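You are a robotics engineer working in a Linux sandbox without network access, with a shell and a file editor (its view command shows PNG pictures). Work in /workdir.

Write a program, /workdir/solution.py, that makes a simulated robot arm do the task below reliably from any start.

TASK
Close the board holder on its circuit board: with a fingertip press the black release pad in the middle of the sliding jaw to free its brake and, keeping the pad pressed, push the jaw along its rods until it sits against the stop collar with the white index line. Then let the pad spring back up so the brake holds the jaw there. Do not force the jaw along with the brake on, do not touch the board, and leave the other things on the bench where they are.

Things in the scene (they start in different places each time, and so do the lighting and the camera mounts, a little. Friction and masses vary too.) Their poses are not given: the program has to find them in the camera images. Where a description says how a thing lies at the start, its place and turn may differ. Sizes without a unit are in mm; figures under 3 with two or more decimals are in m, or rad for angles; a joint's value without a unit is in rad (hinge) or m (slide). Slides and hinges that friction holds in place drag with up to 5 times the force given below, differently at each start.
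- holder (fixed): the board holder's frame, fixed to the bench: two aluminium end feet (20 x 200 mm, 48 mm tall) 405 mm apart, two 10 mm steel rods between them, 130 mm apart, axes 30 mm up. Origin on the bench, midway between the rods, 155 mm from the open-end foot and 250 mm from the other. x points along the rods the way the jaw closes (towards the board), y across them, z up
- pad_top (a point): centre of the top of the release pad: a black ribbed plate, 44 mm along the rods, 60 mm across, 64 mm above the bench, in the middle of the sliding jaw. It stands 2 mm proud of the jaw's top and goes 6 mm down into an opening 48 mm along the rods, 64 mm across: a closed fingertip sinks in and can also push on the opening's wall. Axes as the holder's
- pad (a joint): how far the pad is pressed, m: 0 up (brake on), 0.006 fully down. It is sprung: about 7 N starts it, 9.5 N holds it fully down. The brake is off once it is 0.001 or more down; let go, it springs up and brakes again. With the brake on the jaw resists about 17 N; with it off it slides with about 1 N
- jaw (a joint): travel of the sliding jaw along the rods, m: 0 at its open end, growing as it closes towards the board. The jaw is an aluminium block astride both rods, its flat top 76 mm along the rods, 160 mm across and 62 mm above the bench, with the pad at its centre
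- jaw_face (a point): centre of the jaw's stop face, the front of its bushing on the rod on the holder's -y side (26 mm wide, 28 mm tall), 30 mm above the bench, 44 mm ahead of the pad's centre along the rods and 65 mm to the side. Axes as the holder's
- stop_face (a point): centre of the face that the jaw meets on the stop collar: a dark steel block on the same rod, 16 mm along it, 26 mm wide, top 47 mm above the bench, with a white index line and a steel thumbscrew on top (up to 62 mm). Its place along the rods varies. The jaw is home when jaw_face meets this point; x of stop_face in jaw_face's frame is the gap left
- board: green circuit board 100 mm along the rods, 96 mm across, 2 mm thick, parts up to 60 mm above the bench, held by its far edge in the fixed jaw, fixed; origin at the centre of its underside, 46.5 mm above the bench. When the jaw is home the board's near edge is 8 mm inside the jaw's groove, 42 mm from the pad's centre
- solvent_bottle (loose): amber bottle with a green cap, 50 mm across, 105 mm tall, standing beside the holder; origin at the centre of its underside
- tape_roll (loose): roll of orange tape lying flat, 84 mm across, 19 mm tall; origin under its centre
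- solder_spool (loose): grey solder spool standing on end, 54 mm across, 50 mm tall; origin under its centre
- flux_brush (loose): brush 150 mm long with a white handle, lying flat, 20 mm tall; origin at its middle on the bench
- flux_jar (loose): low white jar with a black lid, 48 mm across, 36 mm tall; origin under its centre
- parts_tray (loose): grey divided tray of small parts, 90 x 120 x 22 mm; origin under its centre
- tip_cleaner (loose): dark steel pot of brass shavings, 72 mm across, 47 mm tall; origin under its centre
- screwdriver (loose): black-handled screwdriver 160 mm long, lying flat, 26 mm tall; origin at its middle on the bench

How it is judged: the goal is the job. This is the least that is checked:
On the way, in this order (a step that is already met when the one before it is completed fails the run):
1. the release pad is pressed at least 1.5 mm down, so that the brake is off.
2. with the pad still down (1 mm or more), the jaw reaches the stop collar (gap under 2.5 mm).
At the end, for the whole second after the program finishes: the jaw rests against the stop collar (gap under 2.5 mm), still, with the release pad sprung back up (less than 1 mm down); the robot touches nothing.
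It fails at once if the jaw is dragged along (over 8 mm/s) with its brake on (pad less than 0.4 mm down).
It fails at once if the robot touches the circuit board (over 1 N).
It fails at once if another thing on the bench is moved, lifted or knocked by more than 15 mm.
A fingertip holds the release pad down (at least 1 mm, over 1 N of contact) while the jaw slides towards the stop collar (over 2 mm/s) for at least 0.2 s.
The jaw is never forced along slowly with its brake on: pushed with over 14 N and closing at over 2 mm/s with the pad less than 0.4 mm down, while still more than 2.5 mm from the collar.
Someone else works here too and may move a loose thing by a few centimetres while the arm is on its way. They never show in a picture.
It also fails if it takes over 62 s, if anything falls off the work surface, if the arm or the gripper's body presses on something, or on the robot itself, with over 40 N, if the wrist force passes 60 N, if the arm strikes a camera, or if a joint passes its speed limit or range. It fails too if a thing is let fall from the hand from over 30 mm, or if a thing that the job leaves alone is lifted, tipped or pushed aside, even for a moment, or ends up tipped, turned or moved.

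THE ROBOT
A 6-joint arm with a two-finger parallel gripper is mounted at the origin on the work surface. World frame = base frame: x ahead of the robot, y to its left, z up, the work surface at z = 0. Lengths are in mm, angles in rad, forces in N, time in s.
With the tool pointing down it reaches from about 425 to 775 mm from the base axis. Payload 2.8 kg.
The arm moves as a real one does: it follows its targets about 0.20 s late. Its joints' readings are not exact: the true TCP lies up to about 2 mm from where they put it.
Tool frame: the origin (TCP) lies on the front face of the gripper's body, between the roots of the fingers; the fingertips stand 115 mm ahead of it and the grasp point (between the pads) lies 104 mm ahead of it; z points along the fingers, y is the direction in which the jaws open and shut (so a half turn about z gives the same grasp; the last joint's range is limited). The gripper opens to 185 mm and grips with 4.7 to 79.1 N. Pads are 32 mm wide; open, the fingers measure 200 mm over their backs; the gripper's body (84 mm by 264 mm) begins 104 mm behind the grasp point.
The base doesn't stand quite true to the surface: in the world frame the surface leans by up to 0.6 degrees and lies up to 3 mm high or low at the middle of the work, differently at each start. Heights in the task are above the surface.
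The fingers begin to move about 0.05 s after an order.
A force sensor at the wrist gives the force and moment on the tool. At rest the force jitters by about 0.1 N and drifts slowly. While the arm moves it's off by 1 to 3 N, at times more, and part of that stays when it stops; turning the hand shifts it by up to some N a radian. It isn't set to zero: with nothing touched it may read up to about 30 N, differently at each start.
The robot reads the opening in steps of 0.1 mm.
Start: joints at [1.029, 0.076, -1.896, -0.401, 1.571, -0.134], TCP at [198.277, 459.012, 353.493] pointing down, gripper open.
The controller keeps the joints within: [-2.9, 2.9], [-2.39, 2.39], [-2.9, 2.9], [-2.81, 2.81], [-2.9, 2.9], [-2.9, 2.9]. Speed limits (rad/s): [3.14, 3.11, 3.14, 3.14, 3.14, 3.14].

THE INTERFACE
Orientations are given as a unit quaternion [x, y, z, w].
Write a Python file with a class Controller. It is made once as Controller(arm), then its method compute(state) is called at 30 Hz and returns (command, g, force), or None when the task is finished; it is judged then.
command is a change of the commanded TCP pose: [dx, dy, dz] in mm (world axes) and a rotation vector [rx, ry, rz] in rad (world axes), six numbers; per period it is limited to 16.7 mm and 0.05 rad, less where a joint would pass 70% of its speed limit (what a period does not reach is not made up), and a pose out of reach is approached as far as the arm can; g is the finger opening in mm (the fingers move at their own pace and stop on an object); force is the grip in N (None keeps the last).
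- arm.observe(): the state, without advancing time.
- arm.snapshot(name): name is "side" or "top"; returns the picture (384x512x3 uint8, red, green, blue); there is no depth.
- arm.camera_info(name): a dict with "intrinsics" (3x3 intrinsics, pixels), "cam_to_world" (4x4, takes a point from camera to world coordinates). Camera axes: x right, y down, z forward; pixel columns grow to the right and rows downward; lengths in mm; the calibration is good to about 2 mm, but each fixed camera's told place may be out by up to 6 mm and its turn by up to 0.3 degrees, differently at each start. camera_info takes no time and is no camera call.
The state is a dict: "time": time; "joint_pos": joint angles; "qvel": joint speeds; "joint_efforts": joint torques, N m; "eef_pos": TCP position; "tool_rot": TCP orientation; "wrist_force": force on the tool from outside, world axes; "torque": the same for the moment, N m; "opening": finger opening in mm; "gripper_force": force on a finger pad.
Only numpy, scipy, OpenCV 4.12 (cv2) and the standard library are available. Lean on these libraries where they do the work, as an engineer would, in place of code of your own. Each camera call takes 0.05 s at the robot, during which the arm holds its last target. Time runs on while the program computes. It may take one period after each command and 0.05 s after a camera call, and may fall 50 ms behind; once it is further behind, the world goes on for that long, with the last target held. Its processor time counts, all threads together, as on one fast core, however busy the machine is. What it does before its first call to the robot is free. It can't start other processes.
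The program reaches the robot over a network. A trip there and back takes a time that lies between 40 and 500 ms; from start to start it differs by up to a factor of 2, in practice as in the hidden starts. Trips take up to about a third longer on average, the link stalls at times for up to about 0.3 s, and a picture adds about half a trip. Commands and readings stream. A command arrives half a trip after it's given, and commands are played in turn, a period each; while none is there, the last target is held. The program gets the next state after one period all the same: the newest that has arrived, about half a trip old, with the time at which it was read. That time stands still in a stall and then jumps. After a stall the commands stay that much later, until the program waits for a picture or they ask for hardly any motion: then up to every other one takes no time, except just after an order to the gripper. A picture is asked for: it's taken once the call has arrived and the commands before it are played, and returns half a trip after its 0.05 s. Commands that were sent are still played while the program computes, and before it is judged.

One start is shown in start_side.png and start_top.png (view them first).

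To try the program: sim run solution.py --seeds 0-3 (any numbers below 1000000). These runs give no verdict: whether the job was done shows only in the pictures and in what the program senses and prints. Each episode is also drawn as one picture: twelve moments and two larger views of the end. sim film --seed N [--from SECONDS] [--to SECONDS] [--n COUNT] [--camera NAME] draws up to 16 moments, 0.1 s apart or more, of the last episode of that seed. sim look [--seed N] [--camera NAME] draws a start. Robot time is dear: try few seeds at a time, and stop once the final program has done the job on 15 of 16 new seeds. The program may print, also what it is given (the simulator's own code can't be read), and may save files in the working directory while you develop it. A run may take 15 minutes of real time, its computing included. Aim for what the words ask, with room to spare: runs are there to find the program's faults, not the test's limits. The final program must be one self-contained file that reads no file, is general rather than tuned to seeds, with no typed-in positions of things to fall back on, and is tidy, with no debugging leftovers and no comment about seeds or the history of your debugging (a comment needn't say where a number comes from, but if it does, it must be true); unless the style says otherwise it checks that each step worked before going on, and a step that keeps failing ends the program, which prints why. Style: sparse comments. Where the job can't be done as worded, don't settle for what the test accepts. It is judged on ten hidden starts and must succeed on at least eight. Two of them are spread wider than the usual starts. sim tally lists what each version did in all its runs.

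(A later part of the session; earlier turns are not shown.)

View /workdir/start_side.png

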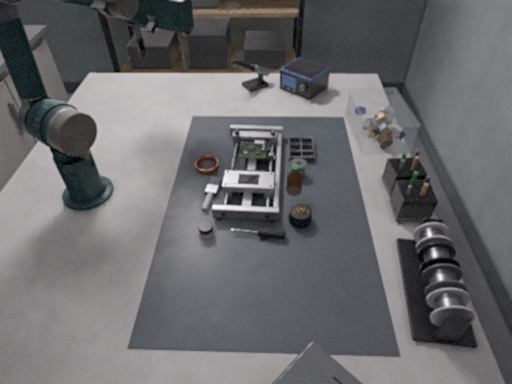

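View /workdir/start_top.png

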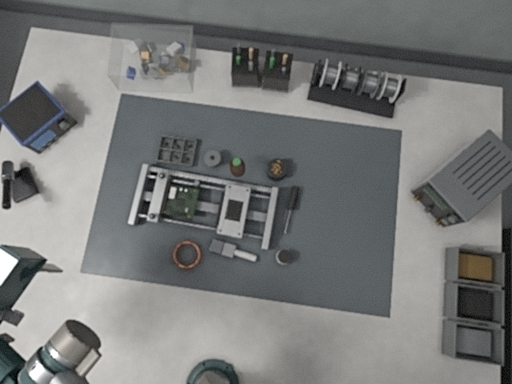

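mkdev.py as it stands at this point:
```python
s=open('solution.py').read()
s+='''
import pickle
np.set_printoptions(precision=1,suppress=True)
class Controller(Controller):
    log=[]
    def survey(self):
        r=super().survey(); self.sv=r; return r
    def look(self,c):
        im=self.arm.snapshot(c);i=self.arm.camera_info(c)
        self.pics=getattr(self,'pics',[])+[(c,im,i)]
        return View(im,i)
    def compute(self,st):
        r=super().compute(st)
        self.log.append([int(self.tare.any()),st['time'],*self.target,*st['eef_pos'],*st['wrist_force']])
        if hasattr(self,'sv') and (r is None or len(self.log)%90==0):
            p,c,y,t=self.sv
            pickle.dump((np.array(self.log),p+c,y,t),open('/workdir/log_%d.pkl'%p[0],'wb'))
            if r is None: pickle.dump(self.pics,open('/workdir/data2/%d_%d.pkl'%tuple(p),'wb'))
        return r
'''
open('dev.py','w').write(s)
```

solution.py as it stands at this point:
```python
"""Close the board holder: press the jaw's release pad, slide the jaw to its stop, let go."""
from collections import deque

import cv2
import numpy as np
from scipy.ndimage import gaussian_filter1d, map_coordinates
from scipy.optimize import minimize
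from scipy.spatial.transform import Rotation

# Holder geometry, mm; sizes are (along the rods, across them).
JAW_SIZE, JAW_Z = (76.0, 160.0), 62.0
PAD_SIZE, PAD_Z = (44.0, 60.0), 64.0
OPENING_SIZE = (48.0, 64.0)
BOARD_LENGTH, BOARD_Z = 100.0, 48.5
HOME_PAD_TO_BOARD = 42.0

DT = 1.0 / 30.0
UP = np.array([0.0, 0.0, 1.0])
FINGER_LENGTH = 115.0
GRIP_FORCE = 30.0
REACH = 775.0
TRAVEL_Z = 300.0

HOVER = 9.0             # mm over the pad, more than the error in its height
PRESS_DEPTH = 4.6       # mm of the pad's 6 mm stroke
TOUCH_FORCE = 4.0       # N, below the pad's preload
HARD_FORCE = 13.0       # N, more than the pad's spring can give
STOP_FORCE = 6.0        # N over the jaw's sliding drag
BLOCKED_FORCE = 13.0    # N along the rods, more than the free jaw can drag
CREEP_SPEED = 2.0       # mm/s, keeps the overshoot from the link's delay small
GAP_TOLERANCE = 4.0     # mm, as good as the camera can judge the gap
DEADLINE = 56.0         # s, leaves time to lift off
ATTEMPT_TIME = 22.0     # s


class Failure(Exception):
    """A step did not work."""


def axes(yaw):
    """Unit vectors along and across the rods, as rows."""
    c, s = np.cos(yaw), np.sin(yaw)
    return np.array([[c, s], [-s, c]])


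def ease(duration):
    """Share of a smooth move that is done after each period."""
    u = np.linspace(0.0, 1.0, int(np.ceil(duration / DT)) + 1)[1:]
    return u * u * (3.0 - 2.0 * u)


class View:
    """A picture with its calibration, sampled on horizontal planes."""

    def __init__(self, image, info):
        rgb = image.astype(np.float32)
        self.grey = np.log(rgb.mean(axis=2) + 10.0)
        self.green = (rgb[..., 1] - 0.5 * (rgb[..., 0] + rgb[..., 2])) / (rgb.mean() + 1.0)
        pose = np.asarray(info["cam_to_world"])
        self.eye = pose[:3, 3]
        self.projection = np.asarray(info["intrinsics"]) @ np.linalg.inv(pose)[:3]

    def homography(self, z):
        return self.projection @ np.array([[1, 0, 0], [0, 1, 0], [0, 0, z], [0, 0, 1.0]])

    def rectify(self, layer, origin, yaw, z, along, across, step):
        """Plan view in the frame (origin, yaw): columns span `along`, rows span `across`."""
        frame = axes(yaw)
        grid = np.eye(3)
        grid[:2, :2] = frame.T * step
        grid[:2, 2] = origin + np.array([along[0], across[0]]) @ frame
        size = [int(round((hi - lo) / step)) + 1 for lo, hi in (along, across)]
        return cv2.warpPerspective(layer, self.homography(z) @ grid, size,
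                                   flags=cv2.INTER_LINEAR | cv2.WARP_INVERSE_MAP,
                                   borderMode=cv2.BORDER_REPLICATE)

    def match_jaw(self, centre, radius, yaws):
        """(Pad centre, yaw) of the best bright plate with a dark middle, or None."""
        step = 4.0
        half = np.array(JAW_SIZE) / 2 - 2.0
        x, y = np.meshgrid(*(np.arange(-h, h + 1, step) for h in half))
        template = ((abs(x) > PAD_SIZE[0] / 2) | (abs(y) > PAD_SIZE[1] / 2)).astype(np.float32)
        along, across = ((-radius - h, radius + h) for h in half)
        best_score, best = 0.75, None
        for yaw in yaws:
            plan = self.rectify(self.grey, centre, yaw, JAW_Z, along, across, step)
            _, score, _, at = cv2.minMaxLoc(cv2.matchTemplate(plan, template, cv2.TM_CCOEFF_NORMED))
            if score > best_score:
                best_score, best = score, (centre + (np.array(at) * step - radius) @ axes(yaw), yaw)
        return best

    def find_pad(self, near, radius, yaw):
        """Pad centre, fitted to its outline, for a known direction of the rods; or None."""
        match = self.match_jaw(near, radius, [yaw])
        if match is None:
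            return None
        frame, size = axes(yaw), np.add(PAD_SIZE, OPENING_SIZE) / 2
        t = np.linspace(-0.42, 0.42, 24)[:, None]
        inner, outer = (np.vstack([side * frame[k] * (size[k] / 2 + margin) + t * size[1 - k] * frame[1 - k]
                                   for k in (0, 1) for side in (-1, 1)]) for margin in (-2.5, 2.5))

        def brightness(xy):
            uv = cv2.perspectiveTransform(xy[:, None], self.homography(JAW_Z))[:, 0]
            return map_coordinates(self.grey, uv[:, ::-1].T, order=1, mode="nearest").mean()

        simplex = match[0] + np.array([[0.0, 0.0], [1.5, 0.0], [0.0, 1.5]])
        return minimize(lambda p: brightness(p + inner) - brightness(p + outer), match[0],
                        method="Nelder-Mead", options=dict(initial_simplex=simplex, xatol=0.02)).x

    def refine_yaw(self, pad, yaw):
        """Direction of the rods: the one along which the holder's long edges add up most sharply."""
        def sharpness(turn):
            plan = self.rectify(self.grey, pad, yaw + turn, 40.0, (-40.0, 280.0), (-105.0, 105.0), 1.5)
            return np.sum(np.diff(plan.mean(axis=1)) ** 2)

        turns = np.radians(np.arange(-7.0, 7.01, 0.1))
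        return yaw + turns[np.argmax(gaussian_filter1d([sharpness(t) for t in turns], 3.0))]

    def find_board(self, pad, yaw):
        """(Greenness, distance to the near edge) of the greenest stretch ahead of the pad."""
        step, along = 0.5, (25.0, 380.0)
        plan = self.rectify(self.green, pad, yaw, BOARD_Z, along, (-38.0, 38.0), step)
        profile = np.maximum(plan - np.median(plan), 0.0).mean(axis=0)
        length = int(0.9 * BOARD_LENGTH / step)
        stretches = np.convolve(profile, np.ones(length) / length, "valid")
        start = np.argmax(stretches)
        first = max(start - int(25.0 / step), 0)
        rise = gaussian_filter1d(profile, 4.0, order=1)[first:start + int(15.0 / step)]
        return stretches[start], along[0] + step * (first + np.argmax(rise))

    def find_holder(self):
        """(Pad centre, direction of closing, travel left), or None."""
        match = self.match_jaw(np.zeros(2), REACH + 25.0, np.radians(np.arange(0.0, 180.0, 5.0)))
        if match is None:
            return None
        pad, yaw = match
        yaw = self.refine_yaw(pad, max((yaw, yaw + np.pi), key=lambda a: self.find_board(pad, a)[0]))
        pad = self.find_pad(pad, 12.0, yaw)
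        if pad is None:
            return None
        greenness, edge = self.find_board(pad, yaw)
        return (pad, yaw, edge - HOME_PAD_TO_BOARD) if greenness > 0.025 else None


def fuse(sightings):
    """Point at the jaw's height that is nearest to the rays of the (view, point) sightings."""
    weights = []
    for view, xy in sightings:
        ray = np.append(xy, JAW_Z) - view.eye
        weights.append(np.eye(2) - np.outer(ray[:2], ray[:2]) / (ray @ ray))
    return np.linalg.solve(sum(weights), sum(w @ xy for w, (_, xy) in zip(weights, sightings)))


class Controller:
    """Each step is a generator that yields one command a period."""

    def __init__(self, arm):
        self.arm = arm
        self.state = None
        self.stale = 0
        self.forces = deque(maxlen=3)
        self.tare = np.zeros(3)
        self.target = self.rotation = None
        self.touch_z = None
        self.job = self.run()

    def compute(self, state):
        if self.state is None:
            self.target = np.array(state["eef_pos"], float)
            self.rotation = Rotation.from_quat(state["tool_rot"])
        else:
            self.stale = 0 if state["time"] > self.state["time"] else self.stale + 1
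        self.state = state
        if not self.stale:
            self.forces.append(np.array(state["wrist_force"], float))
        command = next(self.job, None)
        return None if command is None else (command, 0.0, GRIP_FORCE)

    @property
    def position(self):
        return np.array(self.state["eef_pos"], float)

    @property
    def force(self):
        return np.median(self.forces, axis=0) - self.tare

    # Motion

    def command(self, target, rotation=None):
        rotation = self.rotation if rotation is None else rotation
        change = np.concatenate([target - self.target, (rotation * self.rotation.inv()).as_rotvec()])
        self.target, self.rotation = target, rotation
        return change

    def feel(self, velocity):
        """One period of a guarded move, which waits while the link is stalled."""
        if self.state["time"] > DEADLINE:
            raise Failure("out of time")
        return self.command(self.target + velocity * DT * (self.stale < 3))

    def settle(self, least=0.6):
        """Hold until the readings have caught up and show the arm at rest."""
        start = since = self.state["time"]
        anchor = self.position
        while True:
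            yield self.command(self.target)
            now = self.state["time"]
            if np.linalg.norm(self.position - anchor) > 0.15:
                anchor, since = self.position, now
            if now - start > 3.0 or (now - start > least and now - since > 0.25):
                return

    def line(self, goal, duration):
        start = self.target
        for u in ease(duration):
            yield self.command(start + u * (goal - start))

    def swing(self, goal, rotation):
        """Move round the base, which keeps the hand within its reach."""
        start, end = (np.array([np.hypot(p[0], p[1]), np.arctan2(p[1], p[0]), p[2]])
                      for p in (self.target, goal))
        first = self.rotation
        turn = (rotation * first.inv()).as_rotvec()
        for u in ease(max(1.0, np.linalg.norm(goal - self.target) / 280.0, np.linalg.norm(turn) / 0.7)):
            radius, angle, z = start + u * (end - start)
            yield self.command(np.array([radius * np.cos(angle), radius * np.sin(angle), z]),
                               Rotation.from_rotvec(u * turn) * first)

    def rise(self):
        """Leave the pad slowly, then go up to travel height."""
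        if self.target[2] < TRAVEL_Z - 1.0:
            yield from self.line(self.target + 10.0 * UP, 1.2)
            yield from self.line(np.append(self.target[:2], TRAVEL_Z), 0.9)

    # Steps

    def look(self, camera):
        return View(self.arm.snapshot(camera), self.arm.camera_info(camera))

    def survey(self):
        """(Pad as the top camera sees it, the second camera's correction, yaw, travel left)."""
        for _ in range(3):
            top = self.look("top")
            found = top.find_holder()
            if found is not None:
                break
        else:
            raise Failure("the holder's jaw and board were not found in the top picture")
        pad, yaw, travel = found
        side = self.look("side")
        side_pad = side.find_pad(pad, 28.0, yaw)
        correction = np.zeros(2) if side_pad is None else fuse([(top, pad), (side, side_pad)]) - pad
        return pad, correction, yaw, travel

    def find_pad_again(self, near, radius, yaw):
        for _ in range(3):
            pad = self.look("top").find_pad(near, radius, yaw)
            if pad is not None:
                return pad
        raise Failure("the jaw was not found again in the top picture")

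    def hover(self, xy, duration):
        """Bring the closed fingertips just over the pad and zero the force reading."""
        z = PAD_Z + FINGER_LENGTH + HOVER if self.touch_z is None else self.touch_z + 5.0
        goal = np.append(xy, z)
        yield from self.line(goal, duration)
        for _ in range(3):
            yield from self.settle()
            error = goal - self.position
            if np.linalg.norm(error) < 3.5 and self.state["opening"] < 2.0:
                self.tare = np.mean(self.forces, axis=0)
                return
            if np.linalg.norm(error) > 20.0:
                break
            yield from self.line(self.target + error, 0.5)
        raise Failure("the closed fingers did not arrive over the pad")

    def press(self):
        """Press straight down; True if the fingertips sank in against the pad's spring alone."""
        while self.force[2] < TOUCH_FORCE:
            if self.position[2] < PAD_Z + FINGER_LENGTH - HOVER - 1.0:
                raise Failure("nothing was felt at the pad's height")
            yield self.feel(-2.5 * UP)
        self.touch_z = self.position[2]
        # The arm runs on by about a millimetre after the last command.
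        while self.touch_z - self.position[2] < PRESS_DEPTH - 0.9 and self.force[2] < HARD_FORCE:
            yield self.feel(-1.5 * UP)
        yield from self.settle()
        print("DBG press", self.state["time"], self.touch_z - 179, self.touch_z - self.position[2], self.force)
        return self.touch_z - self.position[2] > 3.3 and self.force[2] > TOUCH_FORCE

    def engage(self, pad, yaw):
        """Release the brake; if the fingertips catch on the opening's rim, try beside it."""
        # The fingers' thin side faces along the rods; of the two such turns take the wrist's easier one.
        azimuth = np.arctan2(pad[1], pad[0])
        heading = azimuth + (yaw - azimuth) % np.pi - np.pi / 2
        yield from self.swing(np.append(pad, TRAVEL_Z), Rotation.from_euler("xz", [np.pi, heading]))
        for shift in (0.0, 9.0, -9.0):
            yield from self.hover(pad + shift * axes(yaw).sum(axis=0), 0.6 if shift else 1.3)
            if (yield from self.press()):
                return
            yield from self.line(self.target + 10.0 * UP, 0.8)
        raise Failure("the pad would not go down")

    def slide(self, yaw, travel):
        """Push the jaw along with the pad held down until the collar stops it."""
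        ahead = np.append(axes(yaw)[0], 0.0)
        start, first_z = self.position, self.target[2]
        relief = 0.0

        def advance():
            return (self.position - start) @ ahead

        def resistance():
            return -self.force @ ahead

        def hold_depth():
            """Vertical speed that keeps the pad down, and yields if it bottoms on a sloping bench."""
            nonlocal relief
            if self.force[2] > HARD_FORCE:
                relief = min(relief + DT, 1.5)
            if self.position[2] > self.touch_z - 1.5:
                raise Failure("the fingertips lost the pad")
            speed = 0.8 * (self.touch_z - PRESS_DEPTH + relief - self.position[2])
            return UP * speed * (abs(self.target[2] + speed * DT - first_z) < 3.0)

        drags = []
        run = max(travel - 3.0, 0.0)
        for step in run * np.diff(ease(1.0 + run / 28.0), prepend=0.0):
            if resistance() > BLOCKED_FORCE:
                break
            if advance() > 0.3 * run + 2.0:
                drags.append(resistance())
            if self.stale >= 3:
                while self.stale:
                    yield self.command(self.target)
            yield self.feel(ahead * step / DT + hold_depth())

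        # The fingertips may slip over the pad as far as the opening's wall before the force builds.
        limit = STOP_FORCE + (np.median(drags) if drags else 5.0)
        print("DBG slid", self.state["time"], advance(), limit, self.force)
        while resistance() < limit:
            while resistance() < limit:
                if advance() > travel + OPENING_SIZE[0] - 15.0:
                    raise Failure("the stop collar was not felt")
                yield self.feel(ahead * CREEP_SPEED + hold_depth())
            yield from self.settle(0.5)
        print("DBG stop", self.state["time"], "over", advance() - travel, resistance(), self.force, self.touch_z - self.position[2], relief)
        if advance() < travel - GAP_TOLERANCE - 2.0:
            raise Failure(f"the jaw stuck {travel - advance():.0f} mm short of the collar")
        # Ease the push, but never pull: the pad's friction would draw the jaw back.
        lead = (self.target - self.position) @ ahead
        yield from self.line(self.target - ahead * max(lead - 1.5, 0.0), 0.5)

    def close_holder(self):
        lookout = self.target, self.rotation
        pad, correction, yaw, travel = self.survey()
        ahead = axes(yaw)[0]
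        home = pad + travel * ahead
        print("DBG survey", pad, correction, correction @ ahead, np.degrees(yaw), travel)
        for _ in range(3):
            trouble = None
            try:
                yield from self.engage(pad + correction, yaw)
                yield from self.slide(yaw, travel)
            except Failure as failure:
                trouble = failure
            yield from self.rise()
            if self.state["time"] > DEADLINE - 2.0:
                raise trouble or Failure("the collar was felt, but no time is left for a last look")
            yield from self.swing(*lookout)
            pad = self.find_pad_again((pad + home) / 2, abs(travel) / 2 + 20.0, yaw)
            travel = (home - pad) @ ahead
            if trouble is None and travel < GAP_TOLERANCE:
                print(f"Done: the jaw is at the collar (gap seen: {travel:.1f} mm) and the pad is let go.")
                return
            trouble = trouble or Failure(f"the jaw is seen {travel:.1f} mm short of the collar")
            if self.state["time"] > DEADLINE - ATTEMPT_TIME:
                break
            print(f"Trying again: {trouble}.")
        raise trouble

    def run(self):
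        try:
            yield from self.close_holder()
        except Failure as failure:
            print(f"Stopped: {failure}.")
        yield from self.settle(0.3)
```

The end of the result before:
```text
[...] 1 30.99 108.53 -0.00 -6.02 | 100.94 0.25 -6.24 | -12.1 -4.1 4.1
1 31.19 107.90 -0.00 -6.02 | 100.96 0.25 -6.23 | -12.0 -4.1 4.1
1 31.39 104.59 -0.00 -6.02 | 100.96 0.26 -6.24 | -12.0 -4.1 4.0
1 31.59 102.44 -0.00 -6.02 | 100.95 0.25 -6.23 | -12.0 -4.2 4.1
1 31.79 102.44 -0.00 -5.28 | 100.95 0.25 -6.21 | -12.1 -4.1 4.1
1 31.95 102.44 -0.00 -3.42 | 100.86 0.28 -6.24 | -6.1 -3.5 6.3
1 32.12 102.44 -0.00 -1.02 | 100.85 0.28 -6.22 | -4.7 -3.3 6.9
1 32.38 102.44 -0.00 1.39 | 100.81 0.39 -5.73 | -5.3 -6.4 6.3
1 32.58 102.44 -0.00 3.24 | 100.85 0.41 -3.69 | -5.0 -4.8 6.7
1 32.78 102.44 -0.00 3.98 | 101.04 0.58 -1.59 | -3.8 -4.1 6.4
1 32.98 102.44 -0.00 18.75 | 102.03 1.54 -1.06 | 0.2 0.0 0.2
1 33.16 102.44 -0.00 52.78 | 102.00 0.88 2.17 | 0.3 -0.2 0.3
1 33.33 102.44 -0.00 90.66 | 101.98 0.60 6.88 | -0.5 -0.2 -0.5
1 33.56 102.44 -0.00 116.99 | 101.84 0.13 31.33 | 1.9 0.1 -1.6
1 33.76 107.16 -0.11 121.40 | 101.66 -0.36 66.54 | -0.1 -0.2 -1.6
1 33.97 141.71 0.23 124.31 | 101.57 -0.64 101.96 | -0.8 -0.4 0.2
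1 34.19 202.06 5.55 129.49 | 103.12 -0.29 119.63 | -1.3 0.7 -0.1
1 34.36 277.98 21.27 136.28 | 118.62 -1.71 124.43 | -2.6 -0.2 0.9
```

```bash
cd /workdir; sed 's/r=super().survey(); self.sv=r; return r/p,c,y,t=super().survey(); r=(p,c+17*axes(y)[0],y,t); self.sv=r; return r/' dev.py > dev_rim.py; sim run dev_rim.py --seeds 4
cat > endv.py <<'E'
from solution import *
import pickle,glob
o=[]
for f in sorted(glob.glob('data2/*.pkl')):
    P=pickle.load(open(f,'rb'));v=View(*P[0][1:]);p,y,t=v.find_holder();h=p+t*axes(y)[0]
    o.append(cv2.hconcat([v.rectify(q[1],h,y,50,(-60,160),(-110,100),.5)[...,::-1] for q in (P[0],P[-1])]))
cv2.imwrite('z.png',cv2.hconcat([cv2.vconcat(o[:2]),cv2.vconcat(o[2:4])]))
E
python3 endv.py
```

View /workdir/z.png

```text
seed 4: ran (29.14 s, 0.15 s of it while the program computed)
  peaks (forces smoothed over 0.04 s; joint_speed as a share of its limit): {'wrist_N': 17.82, 'joint_speed': 0.28}
  printed:
    DBG survey [ 488.8 -152.6] [ 6.9 15.7] 17.109671862589032 67.09999999999998 84.0
    DBG press 12.3917 2.7289864836385505 4.25916236476877 [-8.   1.9 13.1]
    DBG slid 16.2833 74.4439048116878 7.803803526769922 [-1.  -1.5  6. ]
    DBG stop 21.3333 over 0.4465112811153631 10.457663410208223 [-9.9 -7.1 13. ] 3.930147852895516 0.7666666666666666
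    Done: the jaw is at the collar (gap seen: 0.1 mm) and the pad is let go.
seed 4 drawn, picture: /workdir/pics/film_15_4.png
1 run
```

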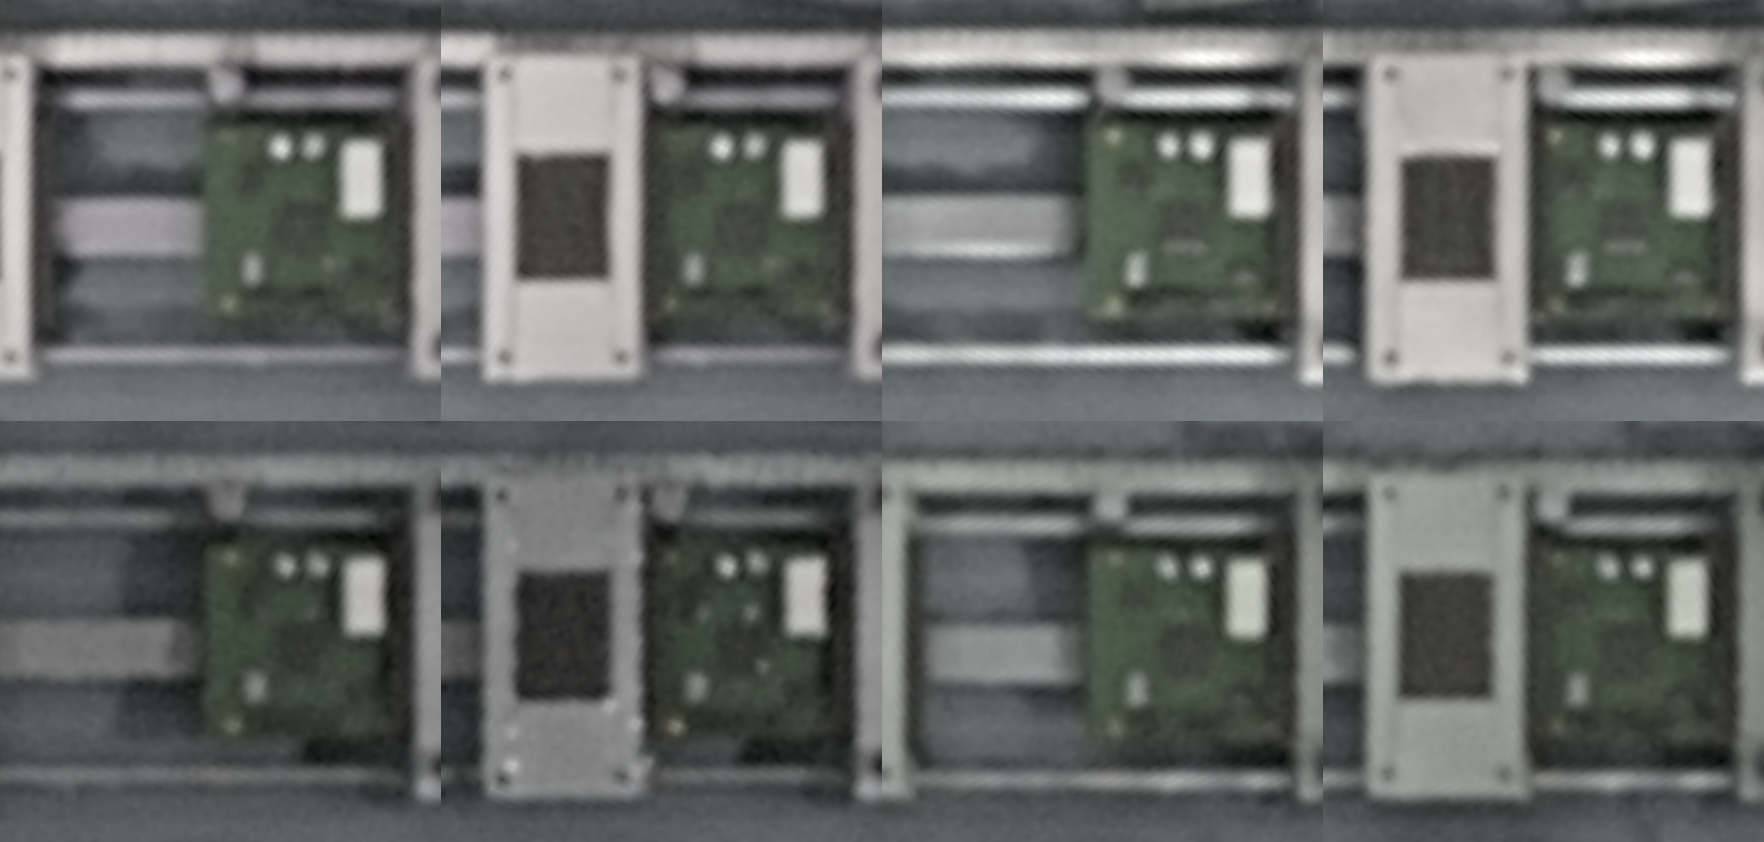

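```bash
cd /workdir; sed -i 's/c+17\*/c+22*/' dev_rim.py; sim run dev_rim.py --seeds 4
cp dev.py dev_abort.py; cat >> dev_abort.py <<'E'
    def slide(self,yaw,travel):
        first=not hasattr(self,'once'); self.once=1
        for i,c in enumerate(super().slide(yaw,travel)):
            yield c
            if first and i==75: raise Failure('injected')
E
sim run dev_abort.py --seeds 5
```

```text
seed 4: ran (45.41 s, 0.15 s of it while the program computed)
  peaks (forces smoothed over 0.04 s; joint_speed as a share of its limit): {'wrist_N': 38.12, 'joint_speed': 0.28}
  printed:
    DBG survey [ 488.8 -152.6] [ 8.9 20.3] 22.109671862589035 67.09999999999998 84.0
    DBG press 10.9667 2.7233104622186204 1.8896059082318857 [-16.4   6.3  24.5]
    DBG press 17.7333 0.9316730699266316 0.17313806646868102 [-21.7   6.1  30.9]
    DBG press 25.3917 2.7216215040924396 4.329417396429903 [-4.6  2.   8.1]
    DBG slid 29.275 73.89455446824668 7.662785483047019 [-2.7 -1.2  7.9]
    DBG stop 37.475 over 4.526894891428611 9.762542294610235 [-6.1 -8.  10.3] 4.488722588060426 0.0
    Done: the jaw is at the collar (gap seen: 0.1 mm) and the pad is let go.
seed 4 drawn, picture: /workdir/pics/film_16_4.png
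1 run
seed 5: ran (56.91 s, 0.15 s of it while the program computed)
  peaks (forces smoothed over 0.04 s; joint_speed as a share of its limit): {'wrist_N': 26.42, 'joint_speed': 0.28}
  printed:
    DBG survey [ 494.1 -172.5] [ 0.  -0.5] -0.48412053087758505 77.99999999999999 104.5
    DBG press 14.5833 -2.7297693971349872 4.38624193140808 [-5.   3.1  8.2]
    Trying again: injected.
    DBG press 32.6167 -2.2557957410859046 4.338678546960665 [-5.2  2.2  8. ]
    DBG slid 35.4417 41.903400367083464 9.64552004424887 [ 2.3 -3.9  8.3]
    DBG stop 49.025 over 16.71850342055449 11.843873544057574 [ -4.9 -11.1   9.9] 4.549470210433498 0.0
    Done: the jaw is at the collar (gap seen: -0.5 mm) and the pad is let go.
seed 5 drawn, picture: /workdir/pics/film_17_5.png
1 run
```

```bash
cd /workdir; python3 - <<'E'
s=''.join(l for l in open('solution.py') if 'DBG' not in l)
s=s.replace('''        # Ease the push, but''','''        print(f"Collar felt: {resistance():.0f} N after {advance():.0f} mm of push for a {travel:.0f} mm gap, "
              f"pad {self.touch_z - self.position[2]:.1f} mm down.")
        # Ease the push, but''')
open('solution.py','w').write(s)
E
sim run solution.py --seeds 100-103 | grep -v drawn; sim run solution.py --seeds 104-107 | grep -v drawn
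```

```text
seed 100: ran (44.48 s, 0.16 s of it while the program computed)
  peaks (forces smoothed over 0.04 s; joint_speed as a share of its limit): {'wrist_N': 18.72, 'joint_speed': 0.25}
  printed:
    Collar felt: 12 N after 137 mm of push for a 113 mm gap, pad 4.7 mm down.
    Done: the jaw is at the collar (gap seen: -0.2 mm) and the pad is let go.
seed 101: ran (40.82 s, 0.15 s of it while the program computed)
  peaks (forces smoothed over 0.04 s; joint_speed as a share of its limit): {'wrist_N': 12.13, 'joint_speed': 0.28}
  printed:
    Collar felt: 11 N after 81 mm of push for a 62 mm gap, pad 4.4 mm down.
    Done: the jaw is at the collar (gap seen: 0.3 mm) and the pad is let go.
seed 102: ran (38.78 s, 0.16 s of it while the program computed)
  peaks (forces smoothed over 0.04 s; joint_speed as a share of its limit): {'wrist_N': 15.73, 'joint_speed': 0.3}
  printed:
    Collar felt: 11 N after 98 mm of push for a 80 mm gap, pad 4.6 mm down.
    Done: the jaw is at the collar (gap seen: -0.3 mm) and the pad is let go.
seed 103: ran (34.19 s, 0.16 s of it while the program computed)
  peaks (forces smoothed over 0.04 s; joint_speed as a share of its limit): {'wrist_N': 12.96, 'joint_speed': 0.29}
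  printed:
    Collar felt: 12 N after 112 mm of push for a 106 mm gap, pad 4.4 mm down.
    Done: the jaw is at the collar (gap seen: 0.1 mm) and the pad is let go.
4 run
seed 104: ran (31.35 s, 0.16 s of it while the program computed)
  peaks (forces smoothed over 0.04 s; joint_speed as a share of its limit): {'wrist_N': 12.29, 'joint_speed': 0.26}
  printed:
    Collar felt: 8 N after 87 mm of push for a 86 mm gap, pad 4.8 mm down.
    Done: the jaw is at the collar (gap seen: -0.3 mm) and the pad is let go.
seed 105: ran (34.12 s, 0.15 s of it while the program computed)
  peaks (forces smoothed over 0.04 s; joint_speed as a share of its limit): {'wrist_N': 18.45, 'joint_speed': 0.26}
  printed:
    Collar felt: 12 N after 100 mm of push for a 88 mm gap, pad 4.6 mm down.
    Done: the jaw is at the collar (gap seen: -0.8 mm) and the pad is let go.
seed 106: ran (44.46 s, 0.14 s of it while the program computed)
  peaks (forces smoothed over 0.04 s; joint_speed as a share of its limit): {'wrist_N': 16.75, 'joint_speed': 0.24}
  printed:
    Collar felt: 9 N after 155 mm of push for a 134 mm gap, pad 3.9 mm down.
    Done: the jaw is at the collar (gap seen: -0.2 mm) and the pad is let go.
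seed 107: ran (44.52 s, 0.16 s of it while the program computed)
  peaks (forces smoothed over 0.04 s; joint_speed as a share of its limit): {'wrist_N': 13.14, 'joint_speed': 0.24}
  printed:
    Collar felt: 12 N after 138 mm of push for a 116 mm gap, pad 4.6 mm down.
    Done: the jaw is at the collar (gap seen: -0.4 mm) and the pad is let go.
4 run
```

```bash
cd /workdir; sim run solution.py --seeds 108-111 | grep -v drawn; sim run solution.py --seeds 112-115; sim tally
```

```text
seed 108: ran (37.63 s, 0.16 s of it while the program computed)
  peaks (forces smoothed over 0.04 s; joint_speed as a share of its limit): {'wrist_N': 16.08, 'joint_speed': 0.26}
  printed:
    Collar felt: 12 N after 106 mm of push for a 92 mm gap, pad 4.6 mm down.
    Done: the jaw is at the collar (gap seen: -0.1 mm) and the pad is let go.
seed 109: ran (40.08 s, 0.13 s of it while the program computed)
  peaks (forces smoothed over 0.04 s; joint_speed as a share of its limit): {'wrist_N': 15.96, 'joint_speed': 0.26}
  printed:
    Collar felt: 11 N after 124 mm of push for a 102 mm gap, pad 4.8 mm down.
    Done: the jaw is at the collar (gap seen: -0.8 mm) and the pad is let go.
seed 110: ran (39.93 s, 0.14 s of it while the program computed)
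  peaks (forces smoothed over 0.04 s; joint_speed as a share of its limit): {'wrist_N': 15.8, 'joint_speed': 0.27}
  printed:
    Collar felt: 12 N after 130 mm of push for a 112 mm gap, pad 4.6 mm down.
    Done: the jaw is at the collar (gap seen: 0.6 mm) and the pad is let go.
seed 111: ran (41.73 s, 0.13 s of it while the program computed)
  peaks (forces smoothed over 0.04 s; joint_speed as a share of its limit): {'wrist_N': 14.08, 'joint_speed': 0.3}
  printed:
    Collar felt: 13 N after 151 mm of push for a 130 mm gap, pad 4.3 mm down.
    Done: the jaw is at the collar (gap seen: 0.0 mm) and the pad is let go.
4 run
seed 112: ran (33.71 s, 0.14 s of it while the program computed)
  peaks (forces smoothed over 0.04 s; joint_speed as a share of its limit): {'wrist_N': 11.23, 'joint_speed': 0.25}
  printed:
    Collar felt: 8 N after 94 mm of push for a 91 mm gap, pad 4.4 mm down.
    Done: the jaw is at the collar (gap seen: -0.0 mm) and the pad is let go.
seed 113: ran (40.22 s, 0.15 s of it while the program computed)
  peaks (forces smoothed over 0.04 s; joint_speed as a share of its limit): {'wrist_N': 13.03, 'joint_speed': 0.27}
  printed:
    Collar felt: 12 N after 142 mm of push for a 126 mm gap, pad 4.5 mm down.
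    Done: the jaw is at the collar (gap seen: 0.1 mm) and the pad is let go.
seed 114: ran (44.31 s, 0.15 s of it while the program computed)
  peaks (forces smoothed over 0.04 s; joint_speed as a share of its limit): {'wrist_N': 12.19, 'joint_speed': 0.26}
  printed:
    Collar felt: 11 N after 126 mm of push for a 106 mm gap, pad 4.6 mm down.
    Done: the jaw is at the collar (gap seen: -1.5 mm) and the pad is let go.
seed 115: ran (41.81 s, 0.14 s of it while the program computed)
  peaks (forces smoothed over 0.04 s; joint_speed as a share of its limit): {'wrist_N': 12.76, 'joint_speed': 0.24}
  printed:
    Collar felt: 12 N after 111 mm of push for a 93 mm gap, pad 4.5 mm down.
    Done: the jaw is at the collar (gap seen: 0.2 mm) and the pad is let go.
seed 112 drawn, picture: /workdir/pics/film_33_112.png
seed 113 drawn, picture: /workdir/pics/film_33_113.png
seed 114 drawn, picture: /workdir/pics/film_33_114.png
seed 115 drawn, picture: /workdir/pics/film_33_115.png
4 run
version 1, cap.py: 8 runs, on seeds 0-7; peak wrist force 0 N, highest fall 0 mm, largest shift of a thing to be left alone 0 mm
version 2, exp.py: 2 runs, on seeds 0-1; peak wrist force 60 N, highest fall 0 mm, largest shift of a thing to be left alone 0 mm
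version 3, exp.py: 1 runs, on seeds 0; peak wrist force 60 N, highest fall 0 mm, largest shift of a thing to be left alone 0 mm
version 4, dev.py: 3 runs, on seeds 0-2; peak wrist force 19 N, highest fall 0 mm, largest shift of a thing to be left alone 0 mm
version 5, dev_rim.py: 1 runs, on seeds 4; peak wrist force 18 N, highest fall 0 mm, largest shift of a thing to be left alone 0 mm
version 6, dev_rim.py: 1 runs, on seeds 4; peak wrist force 38 N, highest fall 0 mm, largest shift of a thing to be left alone 0 mm
version 7, dev_abort.py: 1 runs, on seeds 5; peak wrist force 26 N, highest fall 0 mm, largest shift of a thing to be left alone 0 mm
version 8, solution.py as it stands: 16 runs, on seeds 100-115; peak wrist force 19 N, highest fall 0 mm, largest shift of a thing to be left alone 0 mm
```

View /workdir/pics/film_33_114.png

```bash
cd /workdir; grep -nE "DBG|seed|open\(|pickle" solution.py; rm -rf dev*.py exp.py cap.py vision.py tv*.py rect.py pl.py endv.py mkdev.py log_* z.png data data2 __pycache__; ls; wc -l solution.py
```

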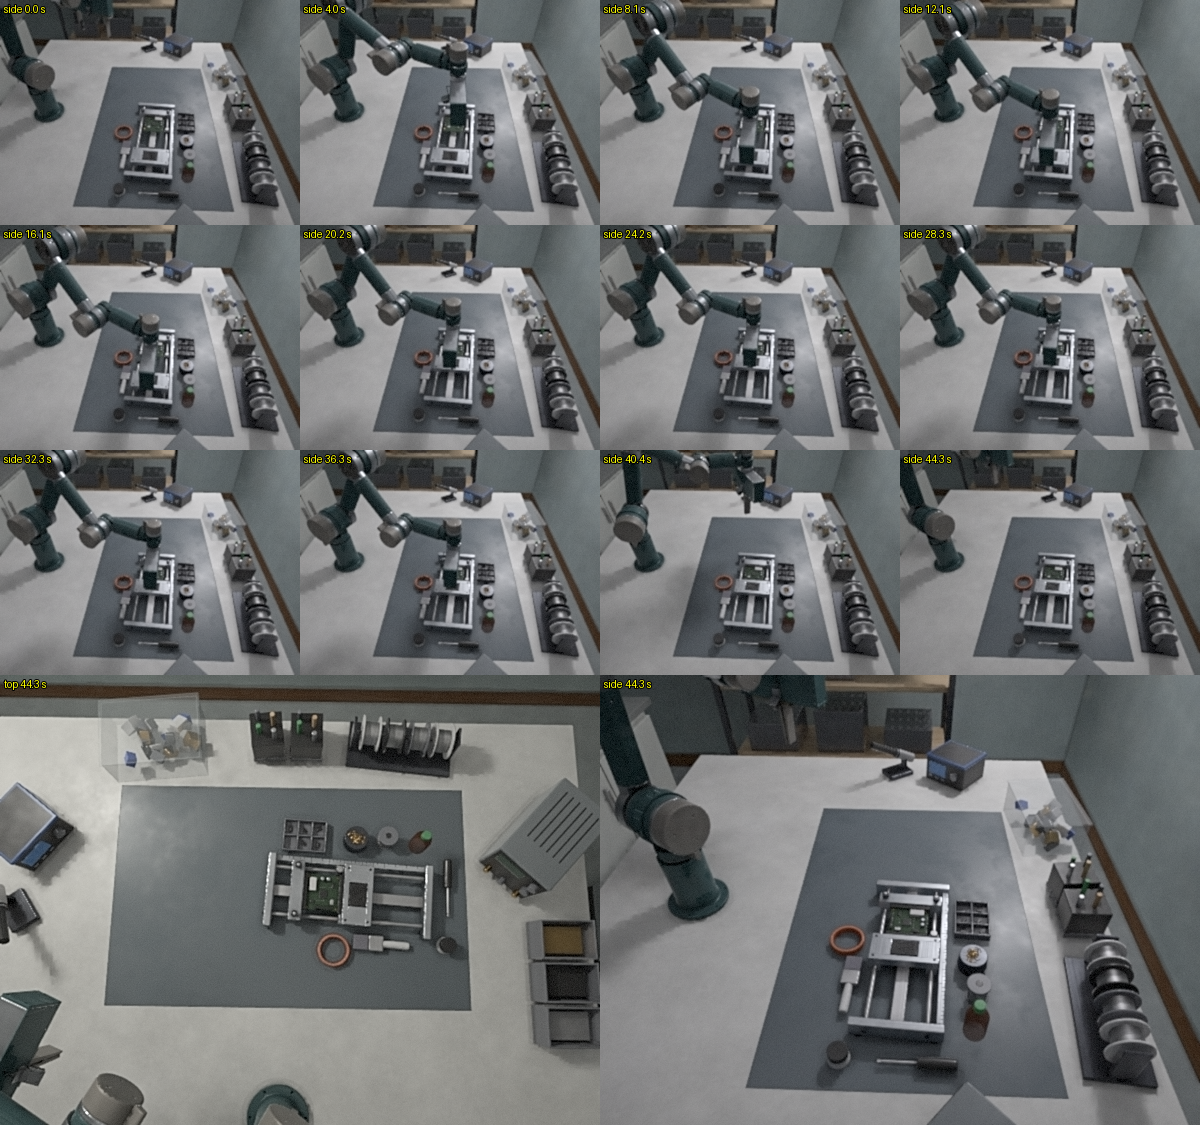

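```text
pics
solution.py
start_side.png
start_top.png
386 solution.py
```

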